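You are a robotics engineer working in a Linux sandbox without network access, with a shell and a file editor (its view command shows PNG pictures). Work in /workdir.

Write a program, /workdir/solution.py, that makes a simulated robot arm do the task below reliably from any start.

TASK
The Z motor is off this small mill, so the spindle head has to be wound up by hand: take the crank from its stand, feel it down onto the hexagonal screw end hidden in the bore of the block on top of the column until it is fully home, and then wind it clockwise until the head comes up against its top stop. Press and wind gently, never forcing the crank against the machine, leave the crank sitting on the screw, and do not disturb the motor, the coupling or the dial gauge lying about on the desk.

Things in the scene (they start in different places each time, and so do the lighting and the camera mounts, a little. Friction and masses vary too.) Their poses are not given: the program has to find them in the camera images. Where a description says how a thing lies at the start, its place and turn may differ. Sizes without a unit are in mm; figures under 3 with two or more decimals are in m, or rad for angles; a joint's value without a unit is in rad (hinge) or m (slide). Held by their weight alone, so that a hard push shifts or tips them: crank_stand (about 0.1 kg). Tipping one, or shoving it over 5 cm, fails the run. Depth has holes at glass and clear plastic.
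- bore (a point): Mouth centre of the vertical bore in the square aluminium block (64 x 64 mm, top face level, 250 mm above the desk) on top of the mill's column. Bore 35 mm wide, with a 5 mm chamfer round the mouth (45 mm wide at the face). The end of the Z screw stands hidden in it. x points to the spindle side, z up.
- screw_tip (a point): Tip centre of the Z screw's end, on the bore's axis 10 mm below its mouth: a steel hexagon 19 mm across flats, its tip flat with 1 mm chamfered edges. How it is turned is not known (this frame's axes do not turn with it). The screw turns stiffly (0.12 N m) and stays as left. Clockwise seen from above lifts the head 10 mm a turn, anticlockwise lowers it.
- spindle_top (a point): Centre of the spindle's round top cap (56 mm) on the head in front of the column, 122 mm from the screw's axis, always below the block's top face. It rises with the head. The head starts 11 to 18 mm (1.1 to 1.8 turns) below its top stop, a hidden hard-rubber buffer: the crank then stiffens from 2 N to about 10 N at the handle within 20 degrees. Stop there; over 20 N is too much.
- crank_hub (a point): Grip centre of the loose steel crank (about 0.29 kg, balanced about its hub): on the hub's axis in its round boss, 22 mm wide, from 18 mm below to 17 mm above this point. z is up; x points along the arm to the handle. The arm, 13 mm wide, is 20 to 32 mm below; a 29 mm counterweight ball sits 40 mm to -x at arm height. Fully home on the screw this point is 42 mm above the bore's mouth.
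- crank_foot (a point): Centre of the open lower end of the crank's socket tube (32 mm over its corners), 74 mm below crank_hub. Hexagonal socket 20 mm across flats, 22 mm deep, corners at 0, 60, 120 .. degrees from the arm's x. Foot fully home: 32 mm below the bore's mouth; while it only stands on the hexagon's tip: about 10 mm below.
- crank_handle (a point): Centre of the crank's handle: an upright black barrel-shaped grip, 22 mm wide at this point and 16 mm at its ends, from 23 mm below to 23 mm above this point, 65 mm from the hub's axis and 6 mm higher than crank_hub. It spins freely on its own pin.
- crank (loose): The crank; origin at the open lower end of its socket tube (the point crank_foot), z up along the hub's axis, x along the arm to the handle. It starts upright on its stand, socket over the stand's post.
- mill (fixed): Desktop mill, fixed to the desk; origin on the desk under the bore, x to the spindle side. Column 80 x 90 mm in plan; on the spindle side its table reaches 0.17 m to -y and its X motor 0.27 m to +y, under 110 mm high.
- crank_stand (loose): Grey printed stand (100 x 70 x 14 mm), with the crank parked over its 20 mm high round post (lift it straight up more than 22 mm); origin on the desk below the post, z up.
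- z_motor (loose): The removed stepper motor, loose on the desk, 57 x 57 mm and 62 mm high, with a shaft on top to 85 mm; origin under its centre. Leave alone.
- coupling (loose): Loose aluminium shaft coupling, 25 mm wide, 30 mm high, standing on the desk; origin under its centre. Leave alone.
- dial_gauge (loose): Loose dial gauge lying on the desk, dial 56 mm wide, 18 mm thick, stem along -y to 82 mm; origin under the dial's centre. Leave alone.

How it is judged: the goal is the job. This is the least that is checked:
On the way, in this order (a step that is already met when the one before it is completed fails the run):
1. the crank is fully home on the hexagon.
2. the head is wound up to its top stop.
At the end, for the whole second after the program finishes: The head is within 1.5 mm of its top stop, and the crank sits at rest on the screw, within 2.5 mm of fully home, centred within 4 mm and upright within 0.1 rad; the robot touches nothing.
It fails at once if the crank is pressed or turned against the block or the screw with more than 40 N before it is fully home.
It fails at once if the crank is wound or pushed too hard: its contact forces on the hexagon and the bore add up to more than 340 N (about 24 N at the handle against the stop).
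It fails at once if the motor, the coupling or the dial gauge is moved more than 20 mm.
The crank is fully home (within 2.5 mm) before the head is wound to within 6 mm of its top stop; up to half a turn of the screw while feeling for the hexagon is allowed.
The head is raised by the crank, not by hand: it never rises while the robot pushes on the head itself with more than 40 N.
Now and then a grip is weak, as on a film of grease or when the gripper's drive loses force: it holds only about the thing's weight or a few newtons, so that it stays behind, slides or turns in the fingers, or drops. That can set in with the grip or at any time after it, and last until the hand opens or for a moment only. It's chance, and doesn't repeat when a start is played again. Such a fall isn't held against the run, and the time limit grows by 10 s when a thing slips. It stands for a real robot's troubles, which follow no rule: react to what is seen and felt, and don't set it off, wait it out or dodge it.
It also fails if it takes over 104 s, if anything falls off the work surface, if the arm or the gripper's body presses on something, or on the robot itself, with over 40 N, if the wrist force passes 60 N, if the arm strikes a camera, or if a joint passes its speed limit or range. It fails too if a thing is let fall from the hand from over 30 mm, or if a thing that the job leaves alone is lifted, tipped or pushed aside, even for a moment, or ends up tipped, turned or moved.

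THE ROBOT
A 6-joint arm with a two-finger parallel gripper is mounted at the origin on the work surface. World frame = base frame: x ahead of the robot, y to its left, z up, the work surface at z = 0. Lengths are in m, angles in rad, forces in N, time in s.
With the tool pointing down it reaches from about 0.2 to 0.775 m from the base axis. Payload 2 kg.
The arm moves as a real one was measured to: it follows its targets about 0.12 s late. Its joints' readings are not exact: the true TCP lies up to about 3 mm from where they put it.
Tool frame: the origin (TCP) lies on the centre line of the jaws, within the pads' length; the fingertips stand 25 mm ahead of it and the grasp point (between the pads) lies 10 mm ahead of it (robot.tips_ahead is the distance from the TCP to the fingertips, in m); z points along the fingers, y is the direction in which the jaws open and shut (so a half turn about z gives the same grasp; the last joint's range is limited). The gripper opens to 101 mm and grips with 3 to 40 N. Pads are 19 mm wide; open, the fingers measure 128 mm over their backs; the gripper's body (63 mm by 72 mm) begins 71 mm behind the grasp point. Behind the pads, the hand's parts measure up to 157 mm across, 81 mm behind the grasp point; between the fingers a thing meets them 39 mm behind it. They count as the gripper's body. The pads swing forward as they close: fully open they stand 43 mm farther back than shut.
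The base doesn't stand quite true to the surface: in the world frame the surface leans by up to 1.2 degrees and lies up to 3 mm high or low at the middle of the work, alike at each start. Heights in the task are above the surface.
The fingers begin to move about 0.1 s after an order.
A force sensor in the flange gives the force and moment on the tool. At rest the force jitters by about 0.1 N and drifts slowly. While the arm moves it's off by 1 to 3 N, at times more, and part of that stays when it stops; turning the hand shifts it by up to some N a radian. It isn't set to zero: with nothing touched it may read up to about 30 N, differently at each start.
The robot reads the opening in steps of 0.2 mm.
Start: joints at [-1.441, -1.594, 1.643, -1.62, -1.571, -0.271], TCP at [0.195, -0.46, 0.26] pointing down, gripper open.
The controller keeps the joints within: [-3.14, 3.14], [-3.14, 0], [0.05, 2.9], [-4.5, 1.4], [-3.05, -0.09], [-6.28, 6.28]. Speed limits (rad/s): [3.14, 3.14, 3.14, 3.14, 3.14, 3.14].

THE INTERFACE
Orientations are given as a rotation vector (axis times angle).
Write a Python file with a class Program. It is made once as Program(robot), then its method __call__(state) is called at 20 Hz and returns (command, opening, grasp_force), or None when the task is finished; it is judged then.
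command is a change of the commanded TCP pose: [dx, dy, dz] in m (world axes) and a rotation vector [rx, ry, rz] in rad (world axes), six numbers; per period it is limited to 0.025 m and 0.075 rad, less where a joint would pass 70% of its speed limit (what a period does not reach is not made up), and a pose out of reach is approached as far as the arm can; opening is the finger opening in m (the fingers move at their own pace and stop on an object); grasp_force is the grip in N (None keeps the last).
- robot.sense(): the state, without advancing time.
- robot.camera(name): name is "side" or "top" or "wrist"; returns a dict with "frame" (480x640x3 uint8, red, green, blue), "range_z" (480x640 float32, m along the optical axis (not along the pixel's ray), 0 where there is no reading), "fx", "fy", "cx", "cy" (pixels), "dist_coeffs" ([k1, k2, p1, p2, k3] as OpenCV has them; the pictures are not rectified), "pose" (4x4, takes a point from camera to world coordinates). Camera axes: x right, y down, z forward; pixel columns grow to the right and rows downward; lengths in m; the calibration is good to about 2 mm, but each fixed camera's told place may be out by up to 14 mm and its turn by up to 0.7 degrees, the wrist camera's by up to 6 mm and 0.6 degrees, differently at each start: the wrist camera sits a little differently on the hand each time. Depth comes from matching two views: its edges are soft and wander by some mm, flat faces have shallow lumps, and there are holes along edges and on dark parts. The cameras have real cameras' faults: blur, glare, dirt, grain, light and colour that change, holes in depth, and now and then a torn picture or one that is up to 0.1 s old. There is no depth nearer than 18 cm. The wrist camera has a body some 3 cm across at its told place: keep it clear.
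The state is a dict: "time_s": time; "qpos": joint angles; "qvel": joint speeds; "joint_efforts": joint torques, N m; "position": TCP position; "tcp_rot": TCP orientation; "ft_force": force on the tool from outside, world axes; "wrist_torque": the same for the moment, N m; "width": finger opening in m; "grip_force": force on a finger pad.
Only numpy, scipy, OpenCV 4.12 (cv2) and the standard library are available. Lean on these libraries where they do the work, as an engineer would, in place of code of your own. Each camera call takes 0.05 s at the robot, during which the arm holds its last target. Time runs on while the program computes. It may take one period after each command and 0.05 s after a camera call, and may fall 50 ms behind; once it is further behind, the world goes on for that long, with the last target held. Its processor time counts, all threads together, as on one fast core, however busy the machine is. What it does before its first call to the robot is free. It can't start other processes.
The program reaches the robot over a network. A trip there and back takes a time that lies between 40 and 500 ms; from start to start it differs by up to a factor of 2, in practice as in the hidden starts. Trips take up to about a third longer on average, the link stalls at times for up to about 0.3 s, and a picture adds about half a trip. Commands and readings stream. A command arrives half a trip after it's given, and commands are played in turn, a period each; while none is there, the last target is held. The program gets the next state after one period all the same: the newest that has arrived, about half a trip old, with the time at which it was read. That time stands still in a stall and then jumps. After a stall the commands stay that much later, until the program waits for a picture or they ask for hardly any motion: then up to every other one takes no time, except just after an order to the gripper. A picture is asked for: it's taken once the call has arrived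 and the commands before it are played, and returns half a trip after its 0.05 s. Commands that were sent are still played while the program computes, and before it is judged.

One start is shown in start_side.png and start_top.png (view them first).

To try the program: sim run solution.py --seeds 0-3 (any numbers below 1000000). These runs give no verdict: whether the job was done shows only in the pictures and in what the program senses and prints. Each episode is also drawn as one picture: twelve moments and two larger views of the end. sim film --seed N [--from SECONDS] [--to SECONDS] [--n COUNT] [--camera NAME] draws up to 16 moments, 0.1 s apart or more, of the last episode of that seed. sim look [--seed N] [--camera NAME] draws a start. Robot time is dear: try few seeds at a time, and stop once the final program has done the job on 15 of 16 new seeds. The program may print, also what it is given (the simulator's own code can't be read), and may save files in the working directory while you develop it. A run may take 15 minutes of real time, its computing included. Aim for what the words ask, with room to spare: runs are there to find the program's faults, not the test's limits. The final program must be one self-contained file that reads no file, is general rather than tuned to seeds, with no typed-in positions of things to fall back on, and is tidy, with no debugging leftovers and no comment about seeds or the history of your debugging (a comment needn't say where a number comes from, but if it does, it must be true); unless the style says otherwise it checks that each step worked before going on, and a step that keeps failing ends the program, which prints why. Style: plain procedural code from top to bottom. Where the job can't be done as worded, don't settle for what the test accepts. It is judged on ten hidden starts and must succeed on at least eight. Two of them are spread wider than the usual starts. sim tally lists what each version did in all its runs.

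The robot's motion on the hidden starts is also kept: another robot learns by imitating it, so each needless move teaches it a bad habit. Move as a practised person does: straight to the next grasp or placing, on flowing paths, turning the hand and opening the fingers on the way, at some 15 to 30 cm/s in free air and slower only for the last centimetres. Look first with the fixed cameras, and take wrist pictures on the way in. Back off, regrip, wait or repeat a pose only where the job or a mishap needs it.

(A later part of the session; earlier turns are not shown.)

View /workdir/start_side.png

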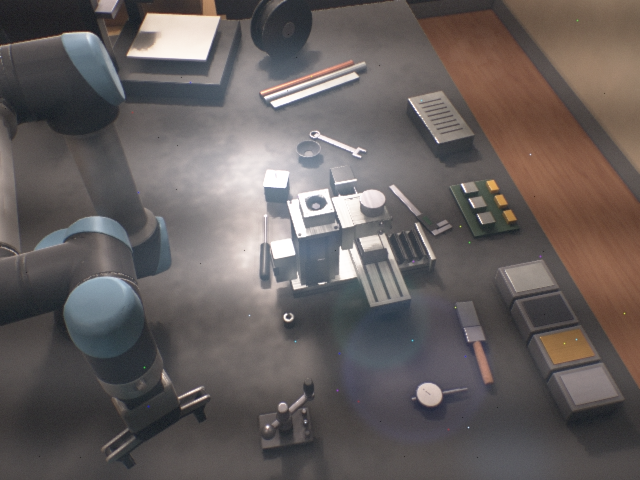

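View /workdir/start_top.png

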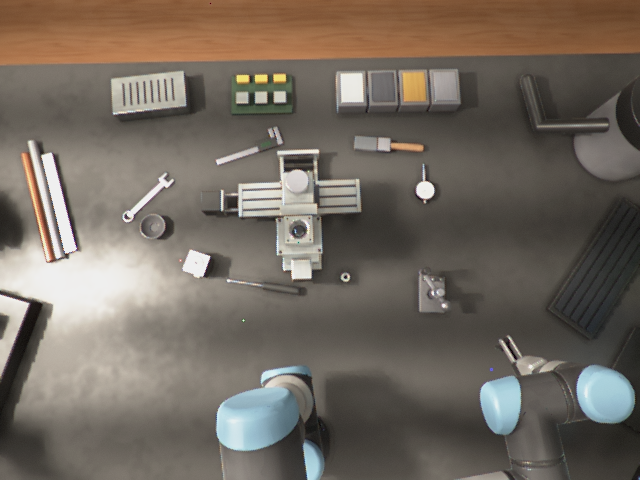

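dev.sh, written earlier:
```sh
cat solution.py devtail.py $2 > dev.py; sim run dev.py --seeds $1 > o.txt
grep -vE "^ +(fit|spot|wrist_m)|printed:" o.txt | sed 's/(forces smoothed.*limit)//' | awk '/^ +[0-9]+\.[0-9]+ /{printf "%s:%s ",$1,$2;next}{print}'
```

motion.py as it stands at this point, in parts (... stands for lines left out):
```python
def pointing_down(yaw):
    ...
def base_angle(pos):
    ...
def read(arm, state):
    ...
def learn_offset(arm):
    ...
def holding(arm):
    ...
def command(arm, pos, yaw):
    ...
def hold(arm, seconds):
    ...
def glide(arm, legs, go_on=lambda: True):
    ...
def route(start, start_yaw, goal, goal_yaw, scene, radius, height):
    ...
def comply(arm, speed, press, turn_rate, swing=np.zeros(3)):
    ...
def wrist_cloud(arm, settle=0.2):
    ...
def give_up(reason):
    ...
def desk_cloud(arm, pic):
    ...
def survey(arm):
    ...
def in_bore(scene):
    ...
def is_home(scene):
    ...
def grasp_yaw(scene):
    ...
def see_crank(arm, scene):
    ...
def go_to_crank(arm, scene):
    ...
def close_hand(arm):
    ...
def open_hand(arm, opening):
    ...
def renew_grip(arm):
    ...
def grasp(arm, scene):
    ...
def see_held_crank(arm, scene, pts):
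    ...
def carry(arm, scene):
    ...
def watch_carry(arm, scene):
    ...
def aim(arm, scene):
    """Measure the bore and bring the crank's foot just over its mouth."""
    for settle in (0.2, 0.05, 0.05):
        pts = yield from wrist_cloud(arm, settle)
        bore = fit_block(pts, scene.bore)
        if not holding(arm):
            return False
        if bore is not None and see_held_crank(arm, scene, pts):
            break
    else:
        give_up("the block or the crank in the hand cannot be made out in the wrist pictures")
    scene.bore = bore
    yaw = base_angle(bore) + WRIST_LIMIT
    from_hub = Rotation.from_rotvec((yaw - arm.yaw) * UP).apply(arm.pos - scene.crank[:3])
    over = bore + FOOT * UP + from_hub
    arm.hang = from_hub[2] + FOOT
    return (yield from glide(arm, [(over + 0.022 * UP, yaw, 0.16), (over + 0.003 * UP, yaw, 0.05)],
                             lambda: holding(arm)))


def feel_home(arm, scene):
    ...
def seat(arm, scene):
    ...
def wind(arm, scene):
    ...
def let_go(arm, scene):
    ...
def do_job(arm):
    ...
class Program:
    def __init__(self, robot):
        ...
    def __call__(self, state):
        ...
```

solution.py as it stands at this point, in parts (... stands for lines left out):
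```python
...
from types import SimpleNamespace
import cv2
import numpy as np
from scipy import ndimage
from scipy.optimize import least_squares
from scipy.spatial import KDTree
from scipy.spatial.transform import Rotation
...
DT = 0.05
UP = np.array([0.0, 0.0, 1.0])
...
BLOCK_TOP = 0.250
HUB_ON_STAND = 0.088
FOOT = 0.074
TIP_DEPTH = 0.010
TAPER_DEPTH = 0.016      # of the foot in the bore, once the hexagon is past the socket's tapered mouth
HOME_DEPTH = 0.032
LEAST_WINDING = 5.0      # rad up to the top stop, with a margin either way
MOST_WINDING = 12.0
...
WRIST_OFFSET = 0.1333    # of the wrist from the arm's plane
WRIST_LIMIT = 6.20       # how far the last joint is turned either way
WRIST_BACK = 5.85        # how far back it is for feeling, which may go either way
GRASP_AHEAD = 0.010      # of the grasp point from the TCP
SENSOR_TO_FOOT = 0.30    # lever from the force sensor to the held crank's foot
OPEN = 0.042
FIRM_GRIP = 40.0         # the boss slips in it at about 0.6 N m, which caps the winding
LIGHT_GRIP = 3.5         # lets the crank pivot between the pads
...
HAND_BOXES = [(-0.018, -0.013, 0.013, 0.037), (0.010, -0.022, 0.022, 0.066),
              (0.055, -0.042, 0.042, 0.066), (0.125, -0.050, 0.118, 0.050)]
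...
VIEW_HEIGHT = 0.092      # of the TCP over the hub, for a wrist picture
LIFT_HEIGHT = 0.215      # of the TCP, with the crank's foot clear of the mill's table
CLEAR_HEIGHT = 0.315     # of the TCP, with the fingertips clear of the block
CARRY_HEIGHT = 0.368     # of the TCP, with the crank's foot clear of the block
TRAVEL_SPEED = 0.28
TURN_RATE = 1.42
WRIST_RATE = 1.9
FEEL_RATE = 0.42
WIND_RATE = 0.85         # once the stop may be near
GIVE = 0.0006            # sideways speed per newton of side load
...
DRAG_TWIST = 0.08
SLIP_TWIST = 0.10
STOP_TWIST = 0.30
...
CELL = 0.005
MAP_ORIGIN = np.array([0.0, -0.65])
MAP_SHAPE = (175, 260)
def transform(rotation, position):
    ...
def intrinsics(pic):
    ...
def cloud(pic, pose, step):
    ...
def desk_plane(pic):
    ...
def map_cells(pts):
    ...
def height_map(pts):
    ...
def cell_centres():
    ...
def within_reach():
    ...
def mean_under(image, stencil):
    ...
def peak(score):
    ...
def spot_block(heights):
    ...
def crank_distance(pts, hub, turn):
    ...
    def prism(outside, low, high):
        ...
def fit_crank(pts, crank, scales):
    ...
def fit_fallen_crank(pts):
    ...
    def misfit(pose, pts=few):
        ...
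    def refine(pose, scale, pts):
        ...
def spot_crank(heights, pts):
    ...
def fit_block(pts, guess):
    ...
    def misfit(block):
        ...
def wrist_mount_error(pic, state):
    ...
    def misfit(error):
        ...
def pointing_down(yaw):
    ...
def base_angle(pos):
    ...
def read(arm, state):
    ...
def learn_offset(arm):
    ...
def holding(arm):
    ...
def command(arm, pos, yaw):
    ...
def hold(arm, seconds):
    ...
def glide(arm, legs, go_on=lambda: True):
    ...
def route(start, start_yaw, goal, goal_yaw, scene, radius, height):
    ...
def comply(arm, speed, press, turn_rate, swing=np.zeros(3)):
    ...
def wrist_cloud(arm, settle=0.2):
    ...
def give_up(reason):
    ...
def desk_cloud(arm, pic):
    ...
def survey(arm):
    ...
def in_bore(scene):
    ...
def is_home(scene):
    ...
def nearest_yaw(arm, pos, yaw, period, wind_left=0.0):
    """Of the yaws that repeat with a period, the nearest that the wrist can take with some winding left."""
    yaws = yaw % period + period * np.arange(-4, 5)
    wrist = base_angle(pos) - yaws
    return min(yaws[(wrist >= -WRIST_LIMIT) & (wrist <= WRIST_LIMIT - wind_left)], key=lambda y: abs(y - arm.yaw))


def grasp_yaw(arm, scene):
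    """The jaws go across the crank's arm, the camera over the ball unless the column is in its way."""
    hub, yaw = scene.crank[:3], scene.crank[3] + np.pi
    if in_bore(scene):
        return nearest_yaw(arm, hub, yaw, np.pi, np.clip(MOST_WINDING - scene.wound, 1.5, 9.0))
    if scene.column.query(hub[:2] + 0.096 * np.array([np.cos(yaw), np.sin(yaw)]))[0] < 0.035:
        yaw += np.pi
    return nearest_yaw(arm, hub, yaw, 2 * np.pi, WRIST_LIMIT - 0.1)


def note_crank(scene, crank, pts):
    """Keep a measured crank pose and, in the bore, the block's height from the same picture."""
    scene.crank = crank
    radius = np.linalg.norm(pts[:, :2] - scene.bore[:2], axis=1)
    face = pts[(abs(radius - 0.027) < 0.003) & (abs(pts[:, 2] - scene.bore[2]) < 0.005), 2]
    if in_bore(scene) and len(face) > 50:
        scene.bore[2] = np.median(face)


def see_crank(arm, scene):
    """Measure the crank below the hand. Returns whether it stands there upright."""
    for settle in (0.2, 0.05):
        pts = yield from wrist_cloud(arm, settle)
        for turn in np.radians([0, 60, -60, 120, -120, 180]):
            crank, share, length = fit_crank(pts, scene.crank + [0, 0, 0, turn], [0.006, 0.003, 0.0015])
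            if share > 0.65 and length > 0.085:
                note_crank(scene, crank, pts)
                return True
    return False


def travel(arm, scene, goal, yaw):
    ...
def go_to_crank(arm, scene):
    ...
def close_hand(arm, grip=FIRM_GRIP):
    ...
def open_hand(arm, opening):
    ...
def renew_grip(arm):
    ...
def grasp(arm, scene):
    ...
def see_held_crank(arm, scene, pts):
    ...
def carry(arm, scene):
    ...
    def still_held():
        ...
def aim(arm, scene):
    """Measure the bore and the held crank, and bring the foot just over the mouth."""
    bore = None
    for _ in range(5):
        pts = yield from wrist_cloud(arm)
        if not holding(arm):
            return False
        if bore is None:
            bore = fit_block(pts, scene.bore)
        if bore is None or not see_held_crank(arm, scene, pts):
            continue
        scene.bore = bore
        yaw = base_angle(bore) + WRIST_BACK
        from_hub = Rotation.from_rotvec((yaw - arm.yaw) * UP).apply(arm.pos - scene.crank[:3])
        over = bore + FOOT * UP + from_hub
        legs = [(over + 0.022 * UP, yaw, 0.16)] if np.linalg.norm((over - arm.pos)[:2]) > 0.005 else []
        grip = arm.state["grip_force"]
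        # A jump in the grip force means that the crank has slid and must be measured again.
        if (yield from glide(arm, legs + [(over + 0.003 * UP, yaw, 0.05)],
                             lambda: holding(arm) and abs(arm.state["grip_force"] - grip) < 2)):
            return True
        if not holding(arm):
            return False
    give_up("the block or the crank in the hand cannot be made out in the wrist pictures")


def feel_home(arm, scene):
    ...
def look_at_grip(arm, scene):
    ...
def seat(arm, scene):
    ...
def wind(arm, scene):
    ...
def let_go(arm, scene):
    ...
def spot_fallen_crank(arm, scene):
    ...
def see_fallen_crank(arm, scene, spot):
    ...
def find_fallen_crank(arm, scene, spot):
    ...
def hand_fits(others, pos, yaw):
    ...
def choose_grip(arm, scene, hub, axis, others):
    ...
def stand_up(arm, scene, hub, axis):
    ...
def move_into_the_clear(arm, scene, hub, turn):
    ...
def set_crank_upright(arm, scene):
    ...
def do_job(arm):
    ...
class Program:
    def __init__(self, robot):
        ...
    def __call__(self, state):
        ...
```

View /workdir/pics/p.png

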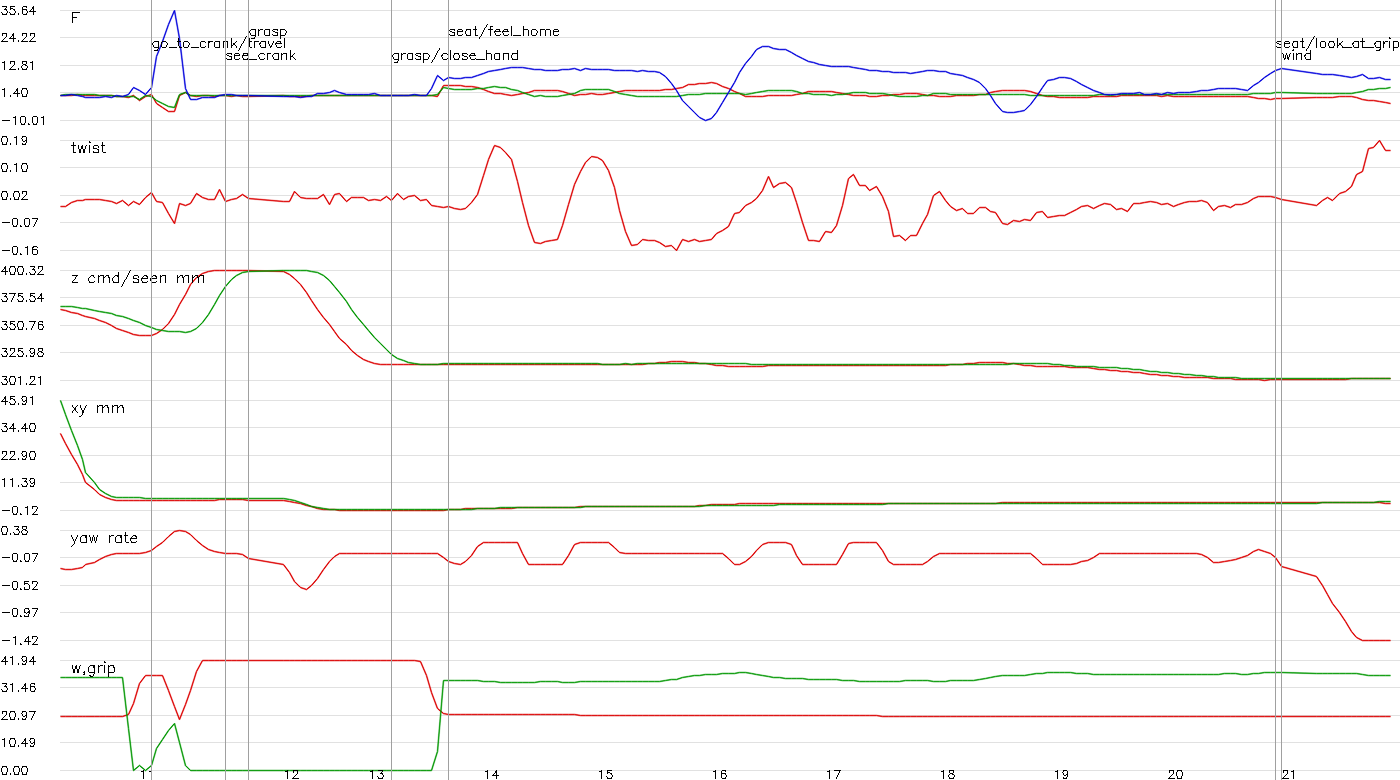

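```bash
cd /workdir; python3 - <<'E'
p=open('solution.py').read()
def rep(a,b):
    global p
    assert p.count(a)==1,a
    p=p.replace(a,b)
def between(a,b,new):
    global p
    i=p.index(a);j=p.index(b,i);p=p[:i]+new+p[j:]
rep("over + 0.022 * UP","over + 0.016 * UP")
rep("(over + 0.003 * UP, yaw, 0.05)","(over + 0.003 * UP, yaw, 0.04)")
between("def grasp_yaw","def note_crank",'''def grasp_yaw(arm, scene):
    """The jaws go across the crank's arm, whichever way round suits the wrist and keeps the camera clear."""
    hub, heading = scene.crank[:3], scene.crank[3]
    if in_bore(scene):
        return nearest_yaw(arm, hub, heading, np.pi, np.clip(MOST_WINDING - scene.wound, 1.5, 9.0))
    yaws = heading % np.pi + np.pi * np.arange(-3, 4)
    yaws = yaws[abs(base_angle(hub) - yaws) < WRIST_BACK]
    cramped = scene.column.query(hub[:2] + 0.096 * np.c_[np.cos(yaws), np.sin(yaws)])[0] < 0.045
    wanted = max(arm.yaw, base_angle(scene.bore) + WRIST_BACK - 2.4)    # the rest is turned while carrying
    return yaws[np.argmin(abs(yaws - wanted) + 10 * cramped)]


''')
open('solution.py','w').write(p)
E
cat solution.py; awk 'length>120' solution.py
```

```text
"""Put the crank on the mill's Z screw and wind the head up to its top stop.

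The crank is held by its boss from start to end. The wrist turns back on the way to the crank
and to the bore, so that it has two turns in hand for winding. All poses are in the desk frame:
the world frame tilted to stand true to the desk.

Whatever moves the arm is a generator that yields one command per period.
"""
from types import SimpleNamespace

import cv2
import numpy as np
from scipy import ndimage
from scipy.optimize import least_squares
from scipy.spatial import KDTree
from scipy.spatial.transform import Rotation

cv2.setNumThreads(1)

DT = 0.05
UP = np.array([0.0, 0.0, 1.0])

# The things, in m. Crank sizes are measured from its hub point.
BLOCK_TOP = 0.250
HUB_ON_STAND = 0.088
FOOT = 0.074
TIP_DEPTH = 0.010
TAPER_DEPTH = 0.016      # of the foot in the bore, once the hexagon is past the socket's tapered mouth
HOME_DEPTH = 0.032
LEAST_WINDING = 5.0      # rad up to the top stop, with a margin either way
MOST_WINDING = 12.0

# The robot.
WRIST_OFFSET = 0.1333    # of the wrist from the arm's plane
WRIST_LIMIT = 6.20       # how far the last joint is turned either way
WRIST_BACK = 5.85        # how far back it is for feeling, which may go either way
GRASP_AHEAD = 0.010      # of the grasp point from the TCP
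SENSOR_TO_FOOT = 0.30    # lever from the force sensor to the held crank's foot
OPEN = 0.042
FIRM_GRIP = 40.0         # the boss slips in it at about 0.6 N m, which caps the winding
LIGHT_GRIP = 3.5         # lets the crank pivot between the pads
# Room the hand needs, as boxes: from this height over the TCP up, from x, to x, half width in y.
HAND_BOXES = [(-0.018, -0.013, 0.013, 0.037), (0.010, -0.022, 0.022, 0.066),
              (0.055, -0.042, 0.042, 0.066), (0.125, -0.050, 0.118, 0.050)]

# Moving.
VIEW_HEIGHT = 0.092      # of the TCP over the hub, for a wrist picture
LIFT_HEIGHT = 0.215      # of the TCP, with the crank's foot clear of the mill's table
CLEAR_HEIGHT = 0.315     # of the TCP, with the fingertips clear of the block
CARRY_HEIGHT = 0.368     # of the TCP, with the crank's foot clear of the block
TRAVEL_SPEED = 0.28
TURN_RATE = 1.42
WRIST_RATE = 1.9
FEEL_RATE = 0.42
WIND_RATE = 0.85         # once the stop may be near
GIVE = 0.0006            # sideways speed per newton of side load

# Twist about the hub's axis, in N m. The screw runs at 0.12.
DRAG_TWIST = 0.08
SLIP_TWIST = 0.10
STOP_TWIST = 0.30

# The height map of the desk.
CELL = 0.005
MAP_ORIGIN = np.array([0.0, -0.65])
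MAP_SHAPE = (175, 260)


# ---------------------------------------------------------------- seeing

def transform(rotation, position):
    pose = np.eye(4)
    pose[:3, :3], pose[:3, 3] = rotation.as_matrix(), position
    return pose


def intrinsics(pic):
    return np.array([[pic["fx"], 0, pic["cx"]], [0, pic["fy"], pic["cy"]], [0, 0, 1]])


def cloud(pic, pose, step):
    """The depth readings of every step-th pixel as points, for a camera at the given pose."""
    depth = pic["range_z"][::step, ::step]
    v, u = np.nonzero(depth > 0)
    if len(u) == 0:
        return np.zeros((0, 3))
    pixels = step * np.stack([u, v], 1).astype(np.float32)
    rays = cv2.undistortPoints(pixels[:, None], intrinsics(pic), pic["dist_coeffs"])[:, 0]
    z = depth[v, u, None]
    return np.hstack([rays * z, z]) @ pose[:3, :3].T + pose[:3, 3]


def desk_plane(pic):
    """The desk as z = a x + b y + c in the world, as this camera sees it."""
    pts = cloud(pic, pic["pose"], 8)
    pts = pts[(np.hypot(pts[:, 0], pts[:, 1]) < 0.85) & (abs(pts[:, 2]) < 0.04)]
    rows = np.c_[pts[:, :2], np.ones(len(pts))]
    keep = np.ones(len(pts), bool)
    for tolerance in (0.02, 0.01, 0.006, 0.005, 0.005):
        plane = np.linalg.lstsq(rows[keep], pts[keep, 2], rcond=None)[0]
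        keep = abs(rows @ plane - pts[:, 2]) < tolerance
    return plane


def map_cells(pts):
    cells = np.round((pts[:, :2] - MAP_ORIGIN) / CELL).astype(int)
    return tuple(np.clip(cells, 0, np.array(MAP_SHAPE) - 1).T)


def height_map(pts):
    """The highest point over each cell, or -1. What lies beyond the map gathers in its border."""
    heights = np.full(MAP_SHAPE, -1.0, np.float32)
    np.maximum.at(heights, map_cells(pts), pts[:, 2].astype(np.float32))
    return heights


def cell_centres():
    return MAP_ORIGIN + CELL * np.dstack(np.indices(MAP_SHAPE))


def within_reach():
    """The cells that the hand can work over, away from the map's border."""
    reach = np.linalg.norm(cell_centres(), axis=2)
    return ndimage.binary_erosion((reach > 0.2) & (reach < 0.82), iterations=5)


def mean_under(image, stencil):
    return cv2.filter2D(image.astype(np.float32), -1, np.float32(stencil / stencil.sum()))


def peak(score):
    return MAP_ORIGIN + CELL * np.array(np.unravel_index(score.argmax(), score.shape))


def spot_block(heights):
    """The block in the height map: a ring at its height with the lower column top around it."""
    radius = np.hypot(*(CELL * np.mgrid[-13:14, -13:14]))
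    face = mean_under(np.clip(1 - abs(heights - BLOCK_TOP) / 0.02, 0, 1), abs(radius - 0.026) < 0.005)
    column = mean_under(abs(heights - 0.21) < 0.02, abs(radius - 0.054) < 0.006)
    score = face + column
    return np.r_[peak(score), BLOCK_TOP] if score.max() > 1.0 else None


def crank_distance(pts, hub, turn):
    """Signed distance of points from the surface of a crank placed by its hub and a rotation vector."""
    x, y, z = ((pts - hub) @ cv2.Rodrigues(turn)[0]).T

    def prism(outside, low, high):
        beyond = np.maximum(low - z, z - high)
        return np.hypot(np.maximum(outside, 0), np.maximum(beyond, 0)) + np.minimum(np.maximum(outside, beyond), 0)

    boss = prism(np.hypot(x, y) - 0.011, -0.020, 0.017)
    tube = prism(np.hypot(x, y) - 0.015, -FOOT, -0.019)
    arm = prism(np.maximum(abs(y) - 0.0065, abs(x - 0.017) - 0.057), -0.032, -0.020)
    ball = np.sqrt((x + 0.040) ** 2 + y ** 2 + (z + 0.026) ** 2) - 0.0145
    barrel = 0.011 - 0.003 * np.minimum(((z - 0.006) / 0.023) ** 2, 1)
    handle = prism(np.hypot(x - 0.065, y) - barrel, -0.020, 0.029)
    return np.min([boss, tube, arm, ball, handle], 0)


def fit_crank(pts, crank, scales):
    """Fit an upright crank (x, y, z, heading) to the points around a guess, at ever finer scales.

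    Returns it, the share of those points that lie on it, and the length of it that they cover.
    """
    pts = pts[(abs(pts[:, :3] - crank[:3] - 0.004 * UP) < [0.11, 0.11, 0.04]).all(1)]
    for scale in scales:
        along, across, _ = Rotation.from_rotvec(-crank[3] * UP).apply(pts - crank[:3]).T
        near = np.flatnonzero(np.hypot(along - np.clip(along, -0.04, 0.065), across) < 0.016 + 4 * scale)
        if len(near) < 80:
            return crank, 0.0, 0.0
        near = near[::len(near) // 500 + 1]
        fit = least_squares(lambda pose: crank_distance(pts[near], pose[:3], pose[3] * UP), crank, loss="cauchy",
                            f_scale=scale, x_scale=[1, 1, 1, 20], ftol=1e-3, max_nfev=20)
        crank = fit.x
    on_it = abs(fit.fun) < 1.4 * scale
    return crank, on_it.mean(), np.ptp(np.percentile(along[near[on_it]], [2, 98])) if on_it.any() else 0.0


def fit_fallen_crank(pts):
    """Fit a crank in any pose to points. Returns its hub and rotation vector, or None."""
    if len(pts) < 700:
        return None
    few = pts[::len(pts) // 200]
    turns = Rotation.random(400, random_state=0)
    starts = np.c_[np.median(few, 0) - 0.008 * UP - turns.apply([0.008, 0, -0.022]), turns.as_rotvec()]

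    def misfit(pose, pts=few):
        return crank_distance(pts, pose[:3], pose[3:])

    def refine(pose, scale, pts):
        return least_squares(misfit, pose, args=(pts,), loss="cauchy", f_scale=scale,
                             x_scale=[1, 1, 1, 20, 20, 20], ftol=1e-3, max_nfev=20)

    starts = sorted(starts, key=lambda pose: np.minimum(abs(misfit(pose)), 0.015).sum())[:12]
    best = min((refine(pose, 0.004, few) for pose in starts), key=lambda fit: fit.cost)
    best = refine(best.x, 0.002, pts)
    return (best.x[:3], best.x[3:]) if np.mean(abs(best.fun) < 0.003) > 0.6 else None


def spot_crank(heights, pts):
    """The crank in the height map: of the thin raised bars with room around them, the one that fits best."""
    raised, taken = (heights > 0.04) & (heights < 0.135), heights > 0.03
    x, y = CELL * np.mgrid[-18:19, -18:19]
    angles, scores = np.arange(12) * np.pi / 12, []
    for angle in angles:
        along, across = x * np.cos(angle) + y * np.sin(angle), y * np.cos(angle) - x * np.sin(angle)
        off_bar = np.hypot(np.maximum(abs(along) - 0.052, 0), across)
        scores.append(mean_under(raised, off_bar < 0.008) - 2 * mean_under(taken, abs(off_bar - 0.029) < 0.007))
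    score = np.max(scores, 0) * within_reach()
    bars = np.argwhere((score == cv2.dilate(score, np.ones((25, 25)))) & (score > max(0.2, score.max() - 0.25)))
    best, best_merit = None, 1.6
    for i, j in bars[:8]:
        angle = angles[np.argmax([layer[i, j] for layer in scores])]
        for heading in (angle, angle + np.pi):
            hub = MAP_ORIGIN + CELL * np.array([i, j]) - 0.012 * np.array([np.cos(heading), np.sin(heading)])
            crank, share, length = fit_crank(pts, np.r_[hub, HUB_ON_STAND, heading], [0.004])
            merit = score[i, j] + 2 * share
            if merit > best_merit and length > 0.08 and abs(crank[2] - HUB_ON_STAND) < 0.015:
                best, best_merit = crank, merit
    return best


def fit_block(pts, guess):
    """The bore's mouth, from the outline of the block's top face; None if that is not seen well."""
    pts = pts[(np.linalg.norm(pts[:, :2] - guess[:2], axis=1) < 0.07) & (abs(pts[:, 2] - guess[2]) < 0.015)]
    if len(pts) < 500:
        return None
    top = np.percentile(pts[:, 2], 85)
    top = np.median(pts[abs(pts[:, 2] - top) < 0.003, 2])
    pixel, middle = 0.0005, 160
    cells = np.round((pts[abs(pts[:, 2] - top) < 0.003, :2] - guess[:2]) / pixel).astype(int) + middle
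    face = np.zeros((2 * middle, 2 * middle), np.uint8)
    face[cells[:, 1], cells[:, 0]] = 1
    for operation in (cv2.MORPH_CLOSE, cv2.MORPH_OPEN):
        face = cv2.morphologyEx(face, operation, np.ones((5, 5)))
    outlines = cv2.findContours(face, cv2.RETR_LIST, cv2.CHAIN_APPROX_NONE)[0]
    if not outlines:
        return None
    centre, _, angle = cv2.minAreaRect(max(outlines, key=cv2.contourArea))
    edge = (np.vstack(outlines)[:, 0] - middle) * pixel

    def misfit(block):
        offset, cos, sin = edge - block[:2], np.cos(block[2]), np.sin(block[2])
        square = abs(offset @ [[cos, -sin], [sin, cos]]).max(1) - 0.0313
        mouth = np.linalg.norm(offset, axis=1) - 0.0195
        return np.where(abs(square) < abs(mouth), square, mouth)

    fit = least_squares(misfit, np.r_[(np.array(centre) - middle) * pixel, np.radians(angle)],
                        loss="cauchy", f_scale=0.001, x_scale=[1, 1, 30], ftol=1e-4)
    if np.sum(abs(fit.fun) < 0.0015) < 350:
        return None
    return np.r_[guess[:2] + fit.x[:2], top]


def wrist_mount_error(pic, state):
    """How far the wrist camera sits from its told place, in tool axes, from the wide open pads.

    The pads are too near to have depth, so their outline is that of a hole in the depth picture.
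    """
    tool = transform(Rotation.from_rotvec(state["tcp_rot"]), state["position"])
    mount = np.linalg.inv(tool) @ pic["pose"]
    y, tip = state["width"] / 2, -0.018
    edges = [((0.0095, y + 0.003, tip), (0.0095, y + 0.011, tip)),
             ((0.008, y, tip), (-0.008, y, tip)),
             ((-0.0095, y, tip - 0.002), (-0.0095, y, tip - 0.020))]
    pad = np.vstack([np.linspace(a, b, 12) for a, b in edges])
    pads = np.vstack([pad, pad * [1, -1, 1]])
    hole = cv2.medianBlur(np.uint8(pic["range_z"] < 0.22), 5)
    hole = cv2.morphologyEx(hole, cv2.MORPH_CLOSE, np.ones((7, 7)))
    outside = cv2.distanceTransform(1 - hole, cv2.DIST_L2, 5) - cv2.distanceTransform(hole, cv2.DIST_L2, 5)

    def misfit(error):
        seen = (pads - mount[:3, 3] - error[:3]) @ mount[:3, :3]
        pixels = cv2.projectPoints(seen, error[3] * UP, np.zeros(3), intrinsics(pic), pic["dist_coeffs"])[0][:, 0]
        halo = 3.5
        return np.r_[ndimage.map_coordinates(outside, pixels.T[::-1], order=1, mode="nearest") + halo, error[3] / 0.003]

    fit = least_squares(misfit, np.zeros(4), loss="soft_l1", f_scale=2, x_scale=0.001, ftol=1e-4)
    if np.median(abs(fit.fun)) > 2.5 or abs(fit.x[:3]).max() > 0.009:
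        return None
    return fit.x[:3]


# ---------------------------------------------------------------- the arm

def pointing_down(yaw):
    return Rotation.from_rotvec(yaw * UP) * Rotation.from_rotvec([np.pi, 0, 0])


def base_angle(pos):
    """The first joint's angle with the hand pointing down at pos. The last joint's is this less the yaw."""
    return np.arctan2(pos[1], pos[0]) - np.arcsin(WRIST_OFFSET / np.hypot(pos[0], pos[1]))


def read(arm, state):
    """Take in a state. In free air its loads are kept, to learn the sensor's offset from."""
    arm.state = state
    arm.seen = arm.level.apply(state["position"])
    arm.seen_yaw = state["qpos"][0] - state["qpos"][5]
    turn = Rotation.from_rotvec(arm.seen_yaw * UP)
    force, moment = (turn.inv() * arm.level).apply([state["ft_force"], state["wrist_torque"]])
    load = np.r_[moment, force[2]]
    terms = np.array([1, np.cos(arm.seen_yaw), np.sin(arm.seen_yaw), holding(arm)])
    if arm.in_free_air:
        arm.free_loads.append(np.r_[terms, load])
    load -= terms @ arm.offset
    arm.side = turn.apply([-load[1], load[0], 0]) / SENSOR_TO_FOOT
    arm.twist, arm.push = load[2:]


def learn_offset(arm):
    """Fit the sensor's offset, which changes with the hand's yaw and with the crank's weight."""
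    samples = np.array(arm.free_loads)
    arm.offset = np.linalg.lstsq(samples[:, :4], samples[:, 4:], rcond=None)[0]


def holding(arm):
    return arm.opening == 0 and 0.016 < arm.state["width"] < 0.034


def command(arm, pos, yaw):
    rot = pointing_down(yaw)
    change = arm.level.inv().apply([pos - arm.pos, (rot * arm.rot.inv()).as_rotvec()])
    arm.pos, arm.yaw, arm.rot = pos, yaw, rot
    return change.ravel(), arm.opening, arm.grip


def hold(arm, seconds):
    for _ in range(round(seconds / DT)):
        yield command(arm, arm.pos, arm.yaw)


def glide(arm, legs, go_on=lambda: True):
    """Move through legs of (position, yaw, speed) with rounded corners; brake once go_on() is false."""
    poses, times = [np.r_[arm.pos, arm.yaw]], [0.0]
    for pos, yaw, speed in legs:
        last = poses[-1]
        turn = yaw - last[3]
        wrist_turn = base_angle(pos) - base_angle(last) - turn
        times.append(times[-1] + max(np.linalg.norm(pos - last[:3]) / speed, abs(turn) / TURN_RATE,
                                     abs(wrist_turn) / WRIST_RATE, 1e-3))
        poses.append(np.r_[pos, yaw])
    clock = DT * np.arange(-4, times[-1] / DT + 5)
    path = np.transpose([np.interp(clock, times, column) for column in np.transpose(poses)])
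< truncated lines 346-566 >
..., pts):
            continue
        scene.bore = bore
        yaw = base_angle(bore) + WRIST_BACK
        from_hub = Rotation.from_rotvec((yaw - arm.yaw) * UP).apply(arm.pos - scene.crank[:3])
        over = bore + FOOT * UP + from_hub
        legs = [(over + 0.016 * UP, yaw, 0.16)] if np.linalg.norm((over - arm.pos)[:2]) > 0.005 else []
        grip = arm.state["grip_force"]
        # A jump in the grip force means that the crank has slid and must be measured again.
        if (yield from glide(arm, legs + [(over + 0.003 * UP, yaw, 0.04)],
                             lambda: holding(arm) and abs(arm.state["grip_force"] - grip) < 2)):
            return True
        if not holding(arm):
            return False
    give_up("the block or the crank in the hand cannot be made out in the wrist pictures")


def feel_home(arm, scene):
    """Feel the socket down onto the hexagon until it goes no farther.

    The socket's mouth is tapered and wedges if pressed hard while out of line. So it is pressed
    lightly and turned, the other way whenever it drags the screw. Past the taper it is kept untwisted.
    """
    times, depths, loads = [], [], []
    way, lifts, deepest, first_yaw = -1, 0, -np.inf, arm.yaw
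    start = last_gain = arm.state["time_s"]
    while holding(arm) and arm.state["time_s"] < start + 16 and first_yaw - arm.yaw < 1.6:
        now, depth = arm.state["time_s"], scene.bore[2] + arm.hang - arm.seen[2]
        times.append(now)
        depths.append(depth)
        loads.append([arm.twist, arm.push])
        twist = np.mean(loads[-2:], 0)[0]
        if len(loads) == 10 and depth < 0.003:    # nothing is touched yet
            arm.offset[0, 2:] += np.clip(np.mean(loads[-5:], 0), [-0.03, -2], [0.03, 2])
        if depth > deepest + 0.0005:
            deepest, last_gain = depth, now

        still = depth - np.interp(now - 0.15, times, depths) < 0.0003
        stuck = now - last_gain > (3.0 if depth < TIP_DEPTH + 0.0025 else 1.5)
        if (still and depth > HOME_DEPTH - 0.002 and arm.push > 7) or (stuck and depth > HOME_DEPTH - 0.008):
            yield command(arm, np.r_[arm.pos[:2], arm.seen[2] - 0.0006], arm.yaw)
            return
        if stuck:
            if lifts == 2 or depth < TIP_DEPTH - 0.004:
                return
            yield from glide(arm, [(np.r_[arm.pos[:2], arm.seen[2] + 0.002], arm.yaw, 0.02)])
            lifts, last_gain = lifts + 1, arm.state["time_s"]
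        elif depth > TAPER_DEPTH:
            turn_rate = np.clip(6 * twist, -0.18, 0.18) if arm.push > 2 else 0.0
            yield comply(arm, 0.0045 if depth > HOME_DEPTH - 0.004 else 0.010, 11, turn_rate)
        elif depth > TIP_DEPTH - 0.004:
            if abs(twist) > DRAG_TWIST:
                way = np.sign(twist)
            if base_angle(arm.pos) - arm.yaw < 0.02 - WRIST_LIMIT:
                way = -1
            rubbing = arm.push > 1.5 or abs(twist) > 0.04
            yield comply(arm, 0.0045, 5.5, way * FEEL_RATE if rubbing else 0.0)
        else:
            yield comply(arm, 0.010, 5.5, 0.0)


def look_at_grip(arm, scene):
    for _ in range(2):
        pts = yield from wrist_cloud(arm, 0.05)
        if holding(arm) and see_held_crank(arm, scene, pts):
            return True
    return False


def seat(arm, scene):
    """Get the crank fully home, and see that it is. Returns False if the hand has lost it."""
    for _ in range(4):
        yield from feel_home(arm, scene)
        if not (yield from look_at_grip(arm, scene)):
            return False
        if is_home(scene):
            return True
        if scene.crank[2] - FOOT > scene.bore[2] - TIP_DEPTH + 0.004:
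            print("The crank has missed the bore: aiming again.")
            ready = (yield from carry(arm, scene)) and (yield from aim(arm, scene))
        else:
            ready = (yield from renew_grip(arm)) and (yield from look_at_grip(arm, scene))
        if not ready:
            return False
    give_up("the crank does not go home on the hexagon")


def wind(arm, scene):
    """Turn clockwise until the crank stiffens. Returns False when the wrist has to start afresh."""
    swing, rate, twists = np.zeros(3), 0.0, []
    while holding(arm):
        room = arm.yaw - base_angle(arm.pos) + WRIST_LIMIT
        twists.append(arm.twist)
        if np.mean(twists[-2:]) > STOP_TWIST or room < 0.01:
            yield from hold(arm, 0.4)
            if arm.twist > STOP_TWIST - 0.05:
                return True
            if room < 0.01:
                break
            rate, twists = 0.0, []
        if len(twists) > 20 and max(twists[-8:]) < SLIP_TWIST:
            if not (yield from renew_grip(arm)):
                break
            rate, twists = 0.0, []
        cruise = np.interp(scene.wound, [LEAST_WINDING, LEAST_WINDING + 1], [TURN_RATE, WIND_RATE])
        rate = min(rate + 0.15, cruise, room / (3 * DT))
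        last_yaw = arm.yaw
        yield comply(arm, 0.001, 5, -rate, swing)
        swing = Rotation.from_rotvec((arm.yaw - last_yaw) * UP).apply(swing + 0.5 * GIVE * DT * arm.side)
        scene.wound += last_yaw - arm.yaw
    return False


def let_go(arm, scene):
    """Open the hand and rise clear of the crank."""
    scene.crank = np.r_[arm.pos - (arm.hang - FOOT) * UP, arm.yaw + arm.crank_turn]
    yield from open_hand(arm, OPEN)
    yield from glide(arm, [(scene.crank[:3] + VIEW_HEIGHT * UP, arm.yaw, 0.2)])


# ---------------------------------------------------------------- a dropped crank

def spot_fallen_crank(arm, scene):
    """Where the top camera shows something low that was not there at the start, or None."""
    before = cv2.dilate(height_map(scene.background), np.ones((3, 3)))
    now = height_map(desk_cloud(arm, arm.robot.camera("top")))
    before[np.linalg.norm(cell_centres() - scene.stand, axis=2) < 0.06] = 0.022
    by_robot = cv2.dilate(np.uint8((now > 0.14) & (now > before + 0.05)), np.ones((5, 5))) > 0
    new = (before > -0.5) & (now > np.maximum(before, 0) + 0.007) & (now < 0.14) & within_reach() & ~by_robot
    score = ndimage.gaussian_filter(np.float32(new), 0.025 / CELL)
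    return peak(score) + scene.shift[:2] if score.max() > 0.2 else None


def see_fallen_crank(arm, scene, spot):
    """Look down on a spot. Returns the crank's hub, its rotation vector and the points around it, or None."""
    away = spot - scene.column.data[scene.column.query(spot)[1]]
    view = np.r_[spot, CLEAR_HEIGHT]
    facing = arm.yaw if np.linalg.norm(away) > 0.1 else np.arctan2(away[1], away[0])
    yield from travel(arm, scene, view, nearest_yaw(arm, view, facing, 2 * np.pi))
    pts = yield from wrist_cloud(arm)
    background = scene.background + scene.shift
    before = np.maximum(cv2.dilate(height_map(background), np.ones((5, 5))), scene.shift[2])
    new = (pts[:, 2] > before[map_cells(pts)] + 0.007) & (pts[:, 2] < 0.2)
    found = fit_fallen_crank(pts[new & (np.linalg.norm(pts[:, :2] - spot, axis=1) < 0.1)])
    if found is None:
        return None
    others = np.vstack([pts[crank_distance(pts, *found) > 0.01], background[background[:, 2] > 0.1]])
    return *found, others[others[:, 2] < BLOCK_TOP + 0.015]


def find_fallen_crank(arm, scene, spot):
    """Look at a likely spot, if any, and else with the top camera, moving the arm out of its view as needed."""
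    arm.opening = 0.1
    found = None if spot is None else (yield from see_fallen_crank(arm, scene, spot))
    ahead = np.arctan2(scene.bore[1], scene.bore[0])
    aside = np.copysign(0.8, np.cross(scene.bore, arm.pos)[2])
    for bearing in (None, ahead + aside, ahead - aside):
        if found is not None:
            break
        if bearing is not None:
            away = np.array([0.42 * np.cos(bearing), 0.42 * np.sin(bearing), CLEAR_HEIGHT])
            yield from travel(arm, scene, away, nearest_yaw(arm, away, arm.yaw, np.pi / 2))
        yield from hold(arm, 0.2)
        spot = spot_fallen_crank(arm, scene)
        if spot is not None:
            found = yield from see_fallen_crank(arm, scene, spot)
    return found or give_up("the dropped crank cannot be found within reach")


def hand_fits(others, pos, yaw):
    x, y, z = Rotation.from_rotvec(-yaw * UP).apply(others - pos).T
    return all(np.sum((z > low) & (x > back) & (x < front) & (abs(y) < half)) < 12
               for low, back, front, half in HAND_BOXES)


def choose_grip(arm, scene, hub, axis, others):
    """A grip from above on the lying crank's boss, or else on its tube: position, yaw, whether on the boss."""
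    for along in (0.007, -0.055):
        pos = hub + along * axis + GRASP_AHEAD * UP
        pos[2] = max(pos[2], scene.shift[2] + 0.028)
        yaws = [nearest_yaw(arm, pos, np.arctan2(axis[1], axis[0]) + flip, 2 * np.pi) for flip in (0, np.pi)]
        for yaw in sorted(yaws, key=lambda y: abs(y - arm.yaw)):
            if hand_fits(others, pos, yaw):
                return pos, yaw, along > 0
    give_up("the dropped crank lies where the hand cannot get at it")


def stand_up(arm, scene, hub, axis):
    """Swing the lightly held boss over the foot, so that the crank pivots up onto it. Returns its hub."""
    hinge = np.cross(axis, UP) / np.linalg.norm(np.cross(axis, UP))
    edge = hub - FOOT * axis + 0.014 * np.cross(axis, hinge)
    held = arm.pos - GRASP_AHEAD * UP
    # The arc tightens a little, to keep the foot on the desk, and goes just past upright.
    arc = [edge + Rotation.from_rotvec(share * (np.arccos(axis[2]) + 0.05) * hinge).apply(held - edge) * (1 - 0.08 * share)
           for share in np.linspace(0.1, 1, 10)]
    if not (yield from glide(arm, [(point + GRASP_AHEAD * UP, arm.yaw, 0.07) for point in arc], lambda: holding(arm))):
        return None
    yield from hold(arm, 0.2)
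    return np.r_[arc[-1][:2], scene.shift[2] + FOOT]


def move_into_the_clear(arm, scene, hub, turn):
    """Lay the firmly held crank on a wide patch of bare desk nearby. Returns the place."""
    ends = hub + Rotation.from_rotvec(turn).apply([[0, 0, -FOOT], [-0.04, 0, -0.026], [0.065, 0, 0.02], [0, 0, 0.01]])
    middle = ends.mean(0)[:2]
    things = KDTree((scene.background + scene.shift)[scene.background[:, 2] > 0.012, :2][::3])
    places = np.mgrid[0.2:0.7:0.02, -0.44:0.45:0.02].reshape(2, -1).T
    places = places[abs(np.linalg.norm(places, axis=1) - 0.5) < 0.16]
    room = np.minimum(things.query(places, k=4)[0][:, -1], 0.10) + np.minimum(scene.column.query(places)[0], 0.15)
    place = places[np.argmax(8 * room - np.linalg.norm(places - middle, axis=1))]
    down = arm.pos + np.r_[place - middle, scene.shift[2] + 0.017 - ends[:, 2].min()]
    lifted, over = arm.pos + 0.11 * UP, down + 0.11 * UP
    yaw = nearest_yaw(arm, over, arm.yaw, np.pi / 2)
    legs = route(lifted, arm.yaw, over, yaw, scene, min(0.11, 0.9 * scene.column.query(lifted[:2])[0]), CARRY_HEIGHT)
    yield from glide(arm, [(lifted, arm.yaw, 0.15), *legs, (down + 0.02 * UP, yaw, 0.15), (down, yaw, 0.04)],
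                     lambda: holding(arm))
    yield from hold(arm, 0.1)
    return place


def set_crank_upright(arm, scene):
    """Find the dropped crank, stand it on its foot and measure it there."""
    spot = None
    for _ in range(5):
        hub, turn, others = yield from find_fallen_crank(arm, scene, spot)
        heading, _, axis = Rotation.from_rotvec(turn).as_matrix().T
        spot, upright = hub[:2], hub if axis[2] > 0.97 else None
        if upright is None:
            pos, yaw, by_boss = choose_grip(arm, scene, hub, axis, others)
            foot = hub - FOOT * axis
            can_pivot = (by_boss and foot[2] < scene.shift[2] + 0.022 and abs(heading[2]) < 0.35
                         and scene.column.query(foot[:2])[0] > 0.075 and hand_fits(others, foot + 0.07 * UP, yaw))
            arm.opening = OPEN
            yield from glide(arm, [(np.r_[pos[:2], CLEAR_HEIGHT - 0.02], yaw, TRAVEL_SPEED),
                                   (pos + 0.04 * UP, yaw, 0.22), (pos, yaw, 0.06)])
            if (yield from close_hand(arm, LIGHT_GRIP if can_pivot else FIRM_GRIP)):
                if can_pivot:
                    upright = yield from stand_up(arm, scene, hub, axis)
                else:
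                    spot = yield from move_into_the_clear(arm, scene, hub, turn)
            yield from open_hand(arm, OPEN)
            yield from glide(arm, [(arm.pos + (VIEW_HEIGHT - GRASP_AHEAD) * UP, arm.yaw, 0.2)])
        if upright is not None:
            scene.crank = np.r_[upright, np.arctan2(heading[1], heading[0])]
            yield from go_to_crank(arm, scene)
            if (yield from see_crank(arm, scene)):
                return
    give_up("the dropped crank cannot be set upright")


# ---------------------------------------------------------------- from start to end

def do_job(arm):
    scene = survey(arm)
    yield from go_to_crank(arm, scene)
    if not (yield from see_crank(arm, scene)):
        give_up("the wrist camera does not show the crank on its stand")
    scene.shift = scene.crank[:3] - np.r_[scene.stand, HUB_ON_STAND]    # the top camera's error
    scene.bore += scene.shift
    scene.column = KDTree(scene.column.data + scene.shift[:2])

    for _ in range(7):
        at_top, in_sight = False, True
        if not (yield from grasp(arm, scene)):
            print("The fingers missed the boss.")
            yield from let_go(arm, scene)
        elif in_bore(scene) or ((yield from carry(arm, scene)) and (yield from aim(arm, scene))):
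            if is_home(scene) or (yield from seat(arm, scene)):
                at_top = (yield from wind(arm, scene)) and scene.wound > LEAST_WINDING
            yield from let_go(arm, scene)
        else:
            print("The crank has slipped out of the hand.")
            if np.linalg.norm((arm.seen - scene.bore)[:2]) < 0.03:
                scene.crank[:3] = scene.bore + (FOOT - TAPER_DEPTH) * UP
            in_sight = in_bore(scene) or arm.seen[2] < LIFT_HEIGHT
            if in_sight:
                yield from go_to_crank(arm, scene)

        if not (in_sight and (yield from see_crank(arm, scene))):
            yield from set_crank_upright(arm, scene)
        if at_top and is_home(scene):
            print(f"The head is at its top stop after {scene.wound / (2 * np.pi):.2f} turns.")
            return
    give_up("the crank keeps slipping or jamming")


class Program:
    def __init__(self, robot):
        self.arm = SimpleNamespace(robot=robot, level=Rotation.identity(), opening=OPEN, grip=FIRM_GRIP,
                                   in_free_air=False, free_loads=[], offset=np.zeros((4, 4)))
        self.commands = do_job(self.arm)

    def __call__(self, state):
        read(self.arm, state)
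        try:
            return next(self.commands, None)
        except RuntimeError as reason:
            print(f"Stopped: {reason}.")
            return None
    arc = [edge + Rotation.from_rotvec(share * (np.arccos(axis[2]) + 0.05) * hinge).apply(held - edge) * (1 - 0.08 * share)
```

```bash
cd /workdir; python3 - <<'E'
p=open('solution.py').read()
def rep(a,b):
    global p
    assert p.count(a)==1,a
    p=p.replace(a,b)
rep("    swing, rate, twists = np.zeros(3), 0.0, []\n","""    swing = np.zeros(3)    # of the TCP about the screw's axis, learnt from the side load
    rate, twists, from_yaw = 0.0, [], arm.yaw
""")
rep("""                break
            rate, twists = 0.0, []
        if len(twists) > 20 and max""","""                break
            rate, twists, from_yaw = 0.0, [], arm.yaw
        elif from_yaw - arm.seen_yaw > 0.55 and max""")
rep("            rate, twists = 0.0, []\n","            rate, twists, from_yaw = 0.0, [], arm.yaw\n")
rep("0.42 * np.sin(bearing), CLEAR_HEIGHT]","0.42 * np.sin(bearing), CARRY_HEIGHT]")
rep("for settle in (0.2, 0.05):","for settle in (0.2, 0.05, 0.05):")
rep("""    arc = [edge + Rotation.from_rotvec(share * (np.arccos(axis[2]) + 0.05) * hinge).apply(held - edge) * (1 - 0.08 * share)
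""","""    turn = (np.arccos(axis[2]) + 0.05) * hinge
    arc = [edge + Rotation.from_rotvec(share * turn).apply(held - edge) * (1 - 0.08 * share)
""")
rep("pts[:, :3] - crank[:3]","pts - crank[:3]")
rep("    def misfit(block):\n","    def misfit(block):    # the depth picture's soft edges shift the square and the mouth a little inward\n")
rep("        halo = 3.5\n","        halo = 3.5    # pixels by which the hole is wider than the pads\n")
rep("        spot, upright = hub[:2], hub if axis[2] > 0.97 else None\n","        spot = hub[:2]\n        upright = hub if axis[2] > 0.97 else None\n")
rep('''    """Take in a state. In free air its loads are kept, to learn the sensor's offset from."""''','''    """Take in a state: where the hand is seen to be, and the push, twist and side load on the crank.

    In free air the readings are kept, to learn the sensor's offset from.
    """''')
rep("def command(arm, pos, yaw):\n",'def command(arm, pos, yaw):\n    """The command that sets a new target, with the hand pointing down."""\n')
rep("The crank is held by its boss from start to end.","The crank is held by its boss, also for winding.")
open('solution.py','w').write(p)
E
awk 'length>120' solution.py; sh dev.sh 100-111 | grep -v drawn | sed 's/set_crank_upright/scu/g; s/find_fallen_crank/ffc/g; s/see_fallen_crank/sfc/g'
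```

```text
seed 100: ran (33.96 s, 0.89 s of it while the program computed)
  peaks : {'wrist_N': 13.64, 'joint_speed': 0.45}
0.00:go_to_crank/travel 5.74:see_crank 5.94:grasp 7.18:grasp/close_hand 7.68:carry     The crank has slipped out of the hand.
8.58:go_to_crank/travel 9.18:see_crank 9.38:grasp 10.62:grasp/close_hand 11.17:carry 13.67:aim 15.31:seat/feel_home 21.41:seat/look_at_grip       HUB over mouth 41.6 off 0.5 cap None
21.46:wind 30.77:let_go/open_hand 31.07:let_go 31.91:see_crank       HUB over mouth 42.0 off 0.6 cap -1.8
    The head is at its top stop after 1.50 turns.
32.12:     SUM 455bc seat push 9.2 side 2.5 | wind twist med 0.17 max 0.56 side 3.5 push 14.0 q6 3.48
seed 101: ran (32.95 s, 0.76 s of it while the program computed)
  peaks : {'wrist_N': 10.25, 'joint_speed': 0.56}
0.00:go_to_crank/travel 4.95:see_crank 5.14:grasp 6.37:grasp/close_hand 6.86:carry 9.82:aim 11.44:seat/feel_home 19.73:seat/look_at_grip       HUB over mouth 42.0 off 1.3 cap -18.5
19.79:wind 30.02:let_go/open_hand 30.32:let_go 31.17:see_crank       HUB over mouth 41.7 off 1.4 cap -4.1
    The head is at its top stop after 1.63 turns.
31.36:     SUM 320b1 seat push 9.0 side 5.1 | wind twist med 0.18 max 0.61 side 4.8 push 12.3 q6 5.21
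seed 102: ran (30.67 s, 0.68 s of it while the program computed)
  peaks : {'wrist_N': 13.39, 'joint_speed': 0.6}
0.00:go_to_crank/travel 5.19:see_crank 5.39:grasp 6.65:grasp/close_hand 7.15:carry 9.30:aim 10.93:seat/feel_home 16.32:seat/look_at_grip       HUB over mouth 41.6 off 0.5 cap -19.8
16.38:wind 27.66:let_go/open_hand 28.01:let_go 28.86:see_crank       HUB over mouth 41.5 off 1.1 cap -2.7
    The head is at its top stop after 1.77 turns.
29.06:     SUM eca5d seat push 9.1 side 1.8 | wind twist med 0.17 max 0.51 side 3.1 push 14.2 q6 5.26
seed 103: ran (34.63 s, 0.77 s of it while the program computed)
  peaks : {'wrist_N': 12.97, 'joint_speed': 0.44}
0.00:go_to_crank/travel 4.20:see_crank 4.40:grasp 5.67:grasp/close_hand 6.22:carry 9.38:aim 11.10:seat/feel_home 17.74:seat/look_at_grip       HUB over mouth 41.3 off 0.6 cap -20.4
17.80:wind 31.35:let_go/open_hand 31.71:let_go 32.55:see_crank       HUB over mouth 41.5 off 2.1 cap None
    The head is at its top stop after 1.84 turns.
32.75:     SUM 42120 seat push 8.7 side 2.7 | wind twist med 0.18 max 0.53 side 3.7 push 12.1 q6 6.12
seed 104: ran (30.1 s, 0.35 s of it while the program computed)
  peaks : {'wrist_N': 11.12, 'joint_speed': 0.45}
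0.00:go_to_crank/travel 4.11:see_crank 4.31:grasp 5.52:grasp/close_hand 6.02:carry 8.82:aim 10.43:seat/feel_home 16.43:seat/look_at_grip       HUB over mouth 41.2 off 0.2 cap None
16.48:wind 27.04:let_go/open_hand 27.39:let_go 28.24:see_crank       HUB over mouth 41.6 off 0.4 cap -1.6
    The head is at its top stop after 1.68 turns.
28.44:     SUM 91d2e seat push 9.3 side 1.9 | wind twist med 0.17 max 0.60 side 2.8 push 13.0 q6 4.52
seed 105: ran (28.13 s, 0.64 s of it while the program computed)
  peaks : {'wrist_N': 11.06, 'joint_speed': 0.56}
0.00:go_to_crank/travel 5.03:see_crank 5.22:grasp 6.53:grasp/close_hand 7.08:carry 9.48:aim 11.09:seat/feel_home 17.34:seat/look_at_grip       HUB over mouth 41.3 off 1.0 cap -14.4
17.39:wind 25.02:let_go/open_hand 25.36:let_go 26.22:see_crank       HUB over mouth 41.6 off 1.7 cap -3.4
    The head is at its top stop after 1.26 turns.
26.42:     SUM 91ceb seat push 8.3 side 2.9 | wind twist med 0.15 max 0.56 side 2.5 push 12.3 q6 2.07
seed 106: ran (30.32 s, 0.56 s of it while the program computed)
  peaks : {'wrist_N': 11.36, 'joint_speed': 0.45}
0.00:go_to_crank/travel 4.66:see_crank 4.86:grasp 6.22:grasp/close_hand 6.72:carry 9.22:aim 10.86:seat/feel_home 17.01:seat/look_at_grip       HUB over mouth 41.3 off 0.8 cap -17.6
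17.06:wind 27.19:let_go/open_hand 27.55:let_go 28.40:see_crank       HUB over mouth 41.8 off 2.5 cap -3.9
    The head is at its top stop after 1.61 turns.
28.60:     SUM 64008 seat push 9.7 side 3.1 | wind twist med 0.17 max 0.54 side 3.4 push 13.2 q6 4.46
seed 107: ran (30.46 s, 0.73 s of it while the program computed)
  peaks : {'wrist_N': 11.31, 'joint_speed': 0.45}
0.00:go_to_crank/travel 4.61:see_crank 4.81:grasp 6.14:grasp/close_hand 6.69:carry 9.39:aim 11.03:seat/feel_home 17.48:seat/look_at_grip       HUB over mouth 41.8 off 1.1 cap -17.1
17.53:wind 27.17:let_go/open_hand 27.52:let_go 28.36:see_crank       HUB over mouth 41.8 off 2.2 cap -4.1
    The head is at its top stop after 1.54 turns.
28.57:     SUM e8ed2 seat push 10.3 side 3.0 | wind twist med 0.18 max 0.58 side 3.0 push 12.1 q6 4.20
seed 108: ran (30.33 s, 0.54 s of it while the program computed)
  peaks : {'wrist_N': 10.71, 'joint_speed': 0.54}
0.00:go_to_crank/travel 4.24:see_crank 4.44:grasp 5.63:grasp/close_hand 6.13:carry 9.13:aim 10.72:seat/feel_home 16.57:seat/look_at_grip       HUB over mouth 41.9 off 0.1 cap -18.9
16.62:wind 27.46:let_go/open_hand 27.76:let_go 28.61:see_crank       HUB over mouth 42.0 off 0.4 cap -2.6
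    The head is at its top stop after 1.72 turns.
28.80:     SUM fa08a seat push 9.0 side 2.2 | wind twist med 0.17 max 0.60 side 3.4 push 13.1 q6 5.31
seed 109: ran (29.81 s, 0.46 s of it while the program computed)
  peaks : {'wrist_N': 11.48, 'joint_speed': 0.45}
0.00:go_to_crank/travel 4.44:see_crank 4.63:grasp 5.87:grasp/close_hand 6.37:carry 9.07:aim 10.70:seat/feel_home 16.65:seat/look_at_grip       HUB over mouth 41.2 off 0.7 cap -18.2
16.70:wind 26.82:let_go/open_hand 27.12:let_go 27.97:see_crank       HUB over mouth 41.7 off 2.7 cap -1.7
    The head is at its top stop after 1.61 turns.
28.18:     SUM df078 seat push 8.2 side 2.5 | wind twist med 0.18 max 0.50 side 3.7 push 13.1 q6 4.62
seed 110: ran (29.57 s, 0.27 s of it while the program computed)
  peaks : {'wrist_N': 12.74, 'joint_speed': 0.45}
0.00:go_to_crank/travel 4.39:see_crank 4.60:grasp 5.89:grasp/close_hand 6.44:carry 9.19:aim 10.89:seat/feel_home 17.89:seat/look_at_grip       HUB over mouth 41.3 off 1.1 cap -15.1
17.94:wind 26.38:let_go/open_hand 26.73:let_go 27.57:see_crank       HUB over mouth 41.8 off 2.3 cap -2.4
    The head is at its top stop after 1.38 turns.
27.57:     SUM 5ce2e seat push 10.2 side 3.0 | wind twist med 0.17 max 0.60 side 3.6 push 12.1 q6 3.38
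seed 111: ran (30.18 s, 0.57 s of it while the program computed)
  peaks : {'wrist_N': 14.95, 'joint_speed': 0.45}
0.00:go_to_crank/travel 4.01:see_crank 4.21:grasp 5.51:grasp/close_hand 6.01:carry 9.00:aim 10.60:seat/feel_home 18.51:seat/look_at_grip       HUB over mouth 41.4 off 1.7 cap -16.4
18.55:wind 27.28:let_go/open_hand 27.59:let_go 28.43:see_crank       HUB over mouth 41.8 off 3.1 cap -3.5
    The head is at its top stop after 1.43 turns.
28.64:     SUM a6cd9 seat push 10.0 side 3.0 | wind twist med 0.17 max 0.52 side 4.7 push 15.2 q6 4.05
12 run
```

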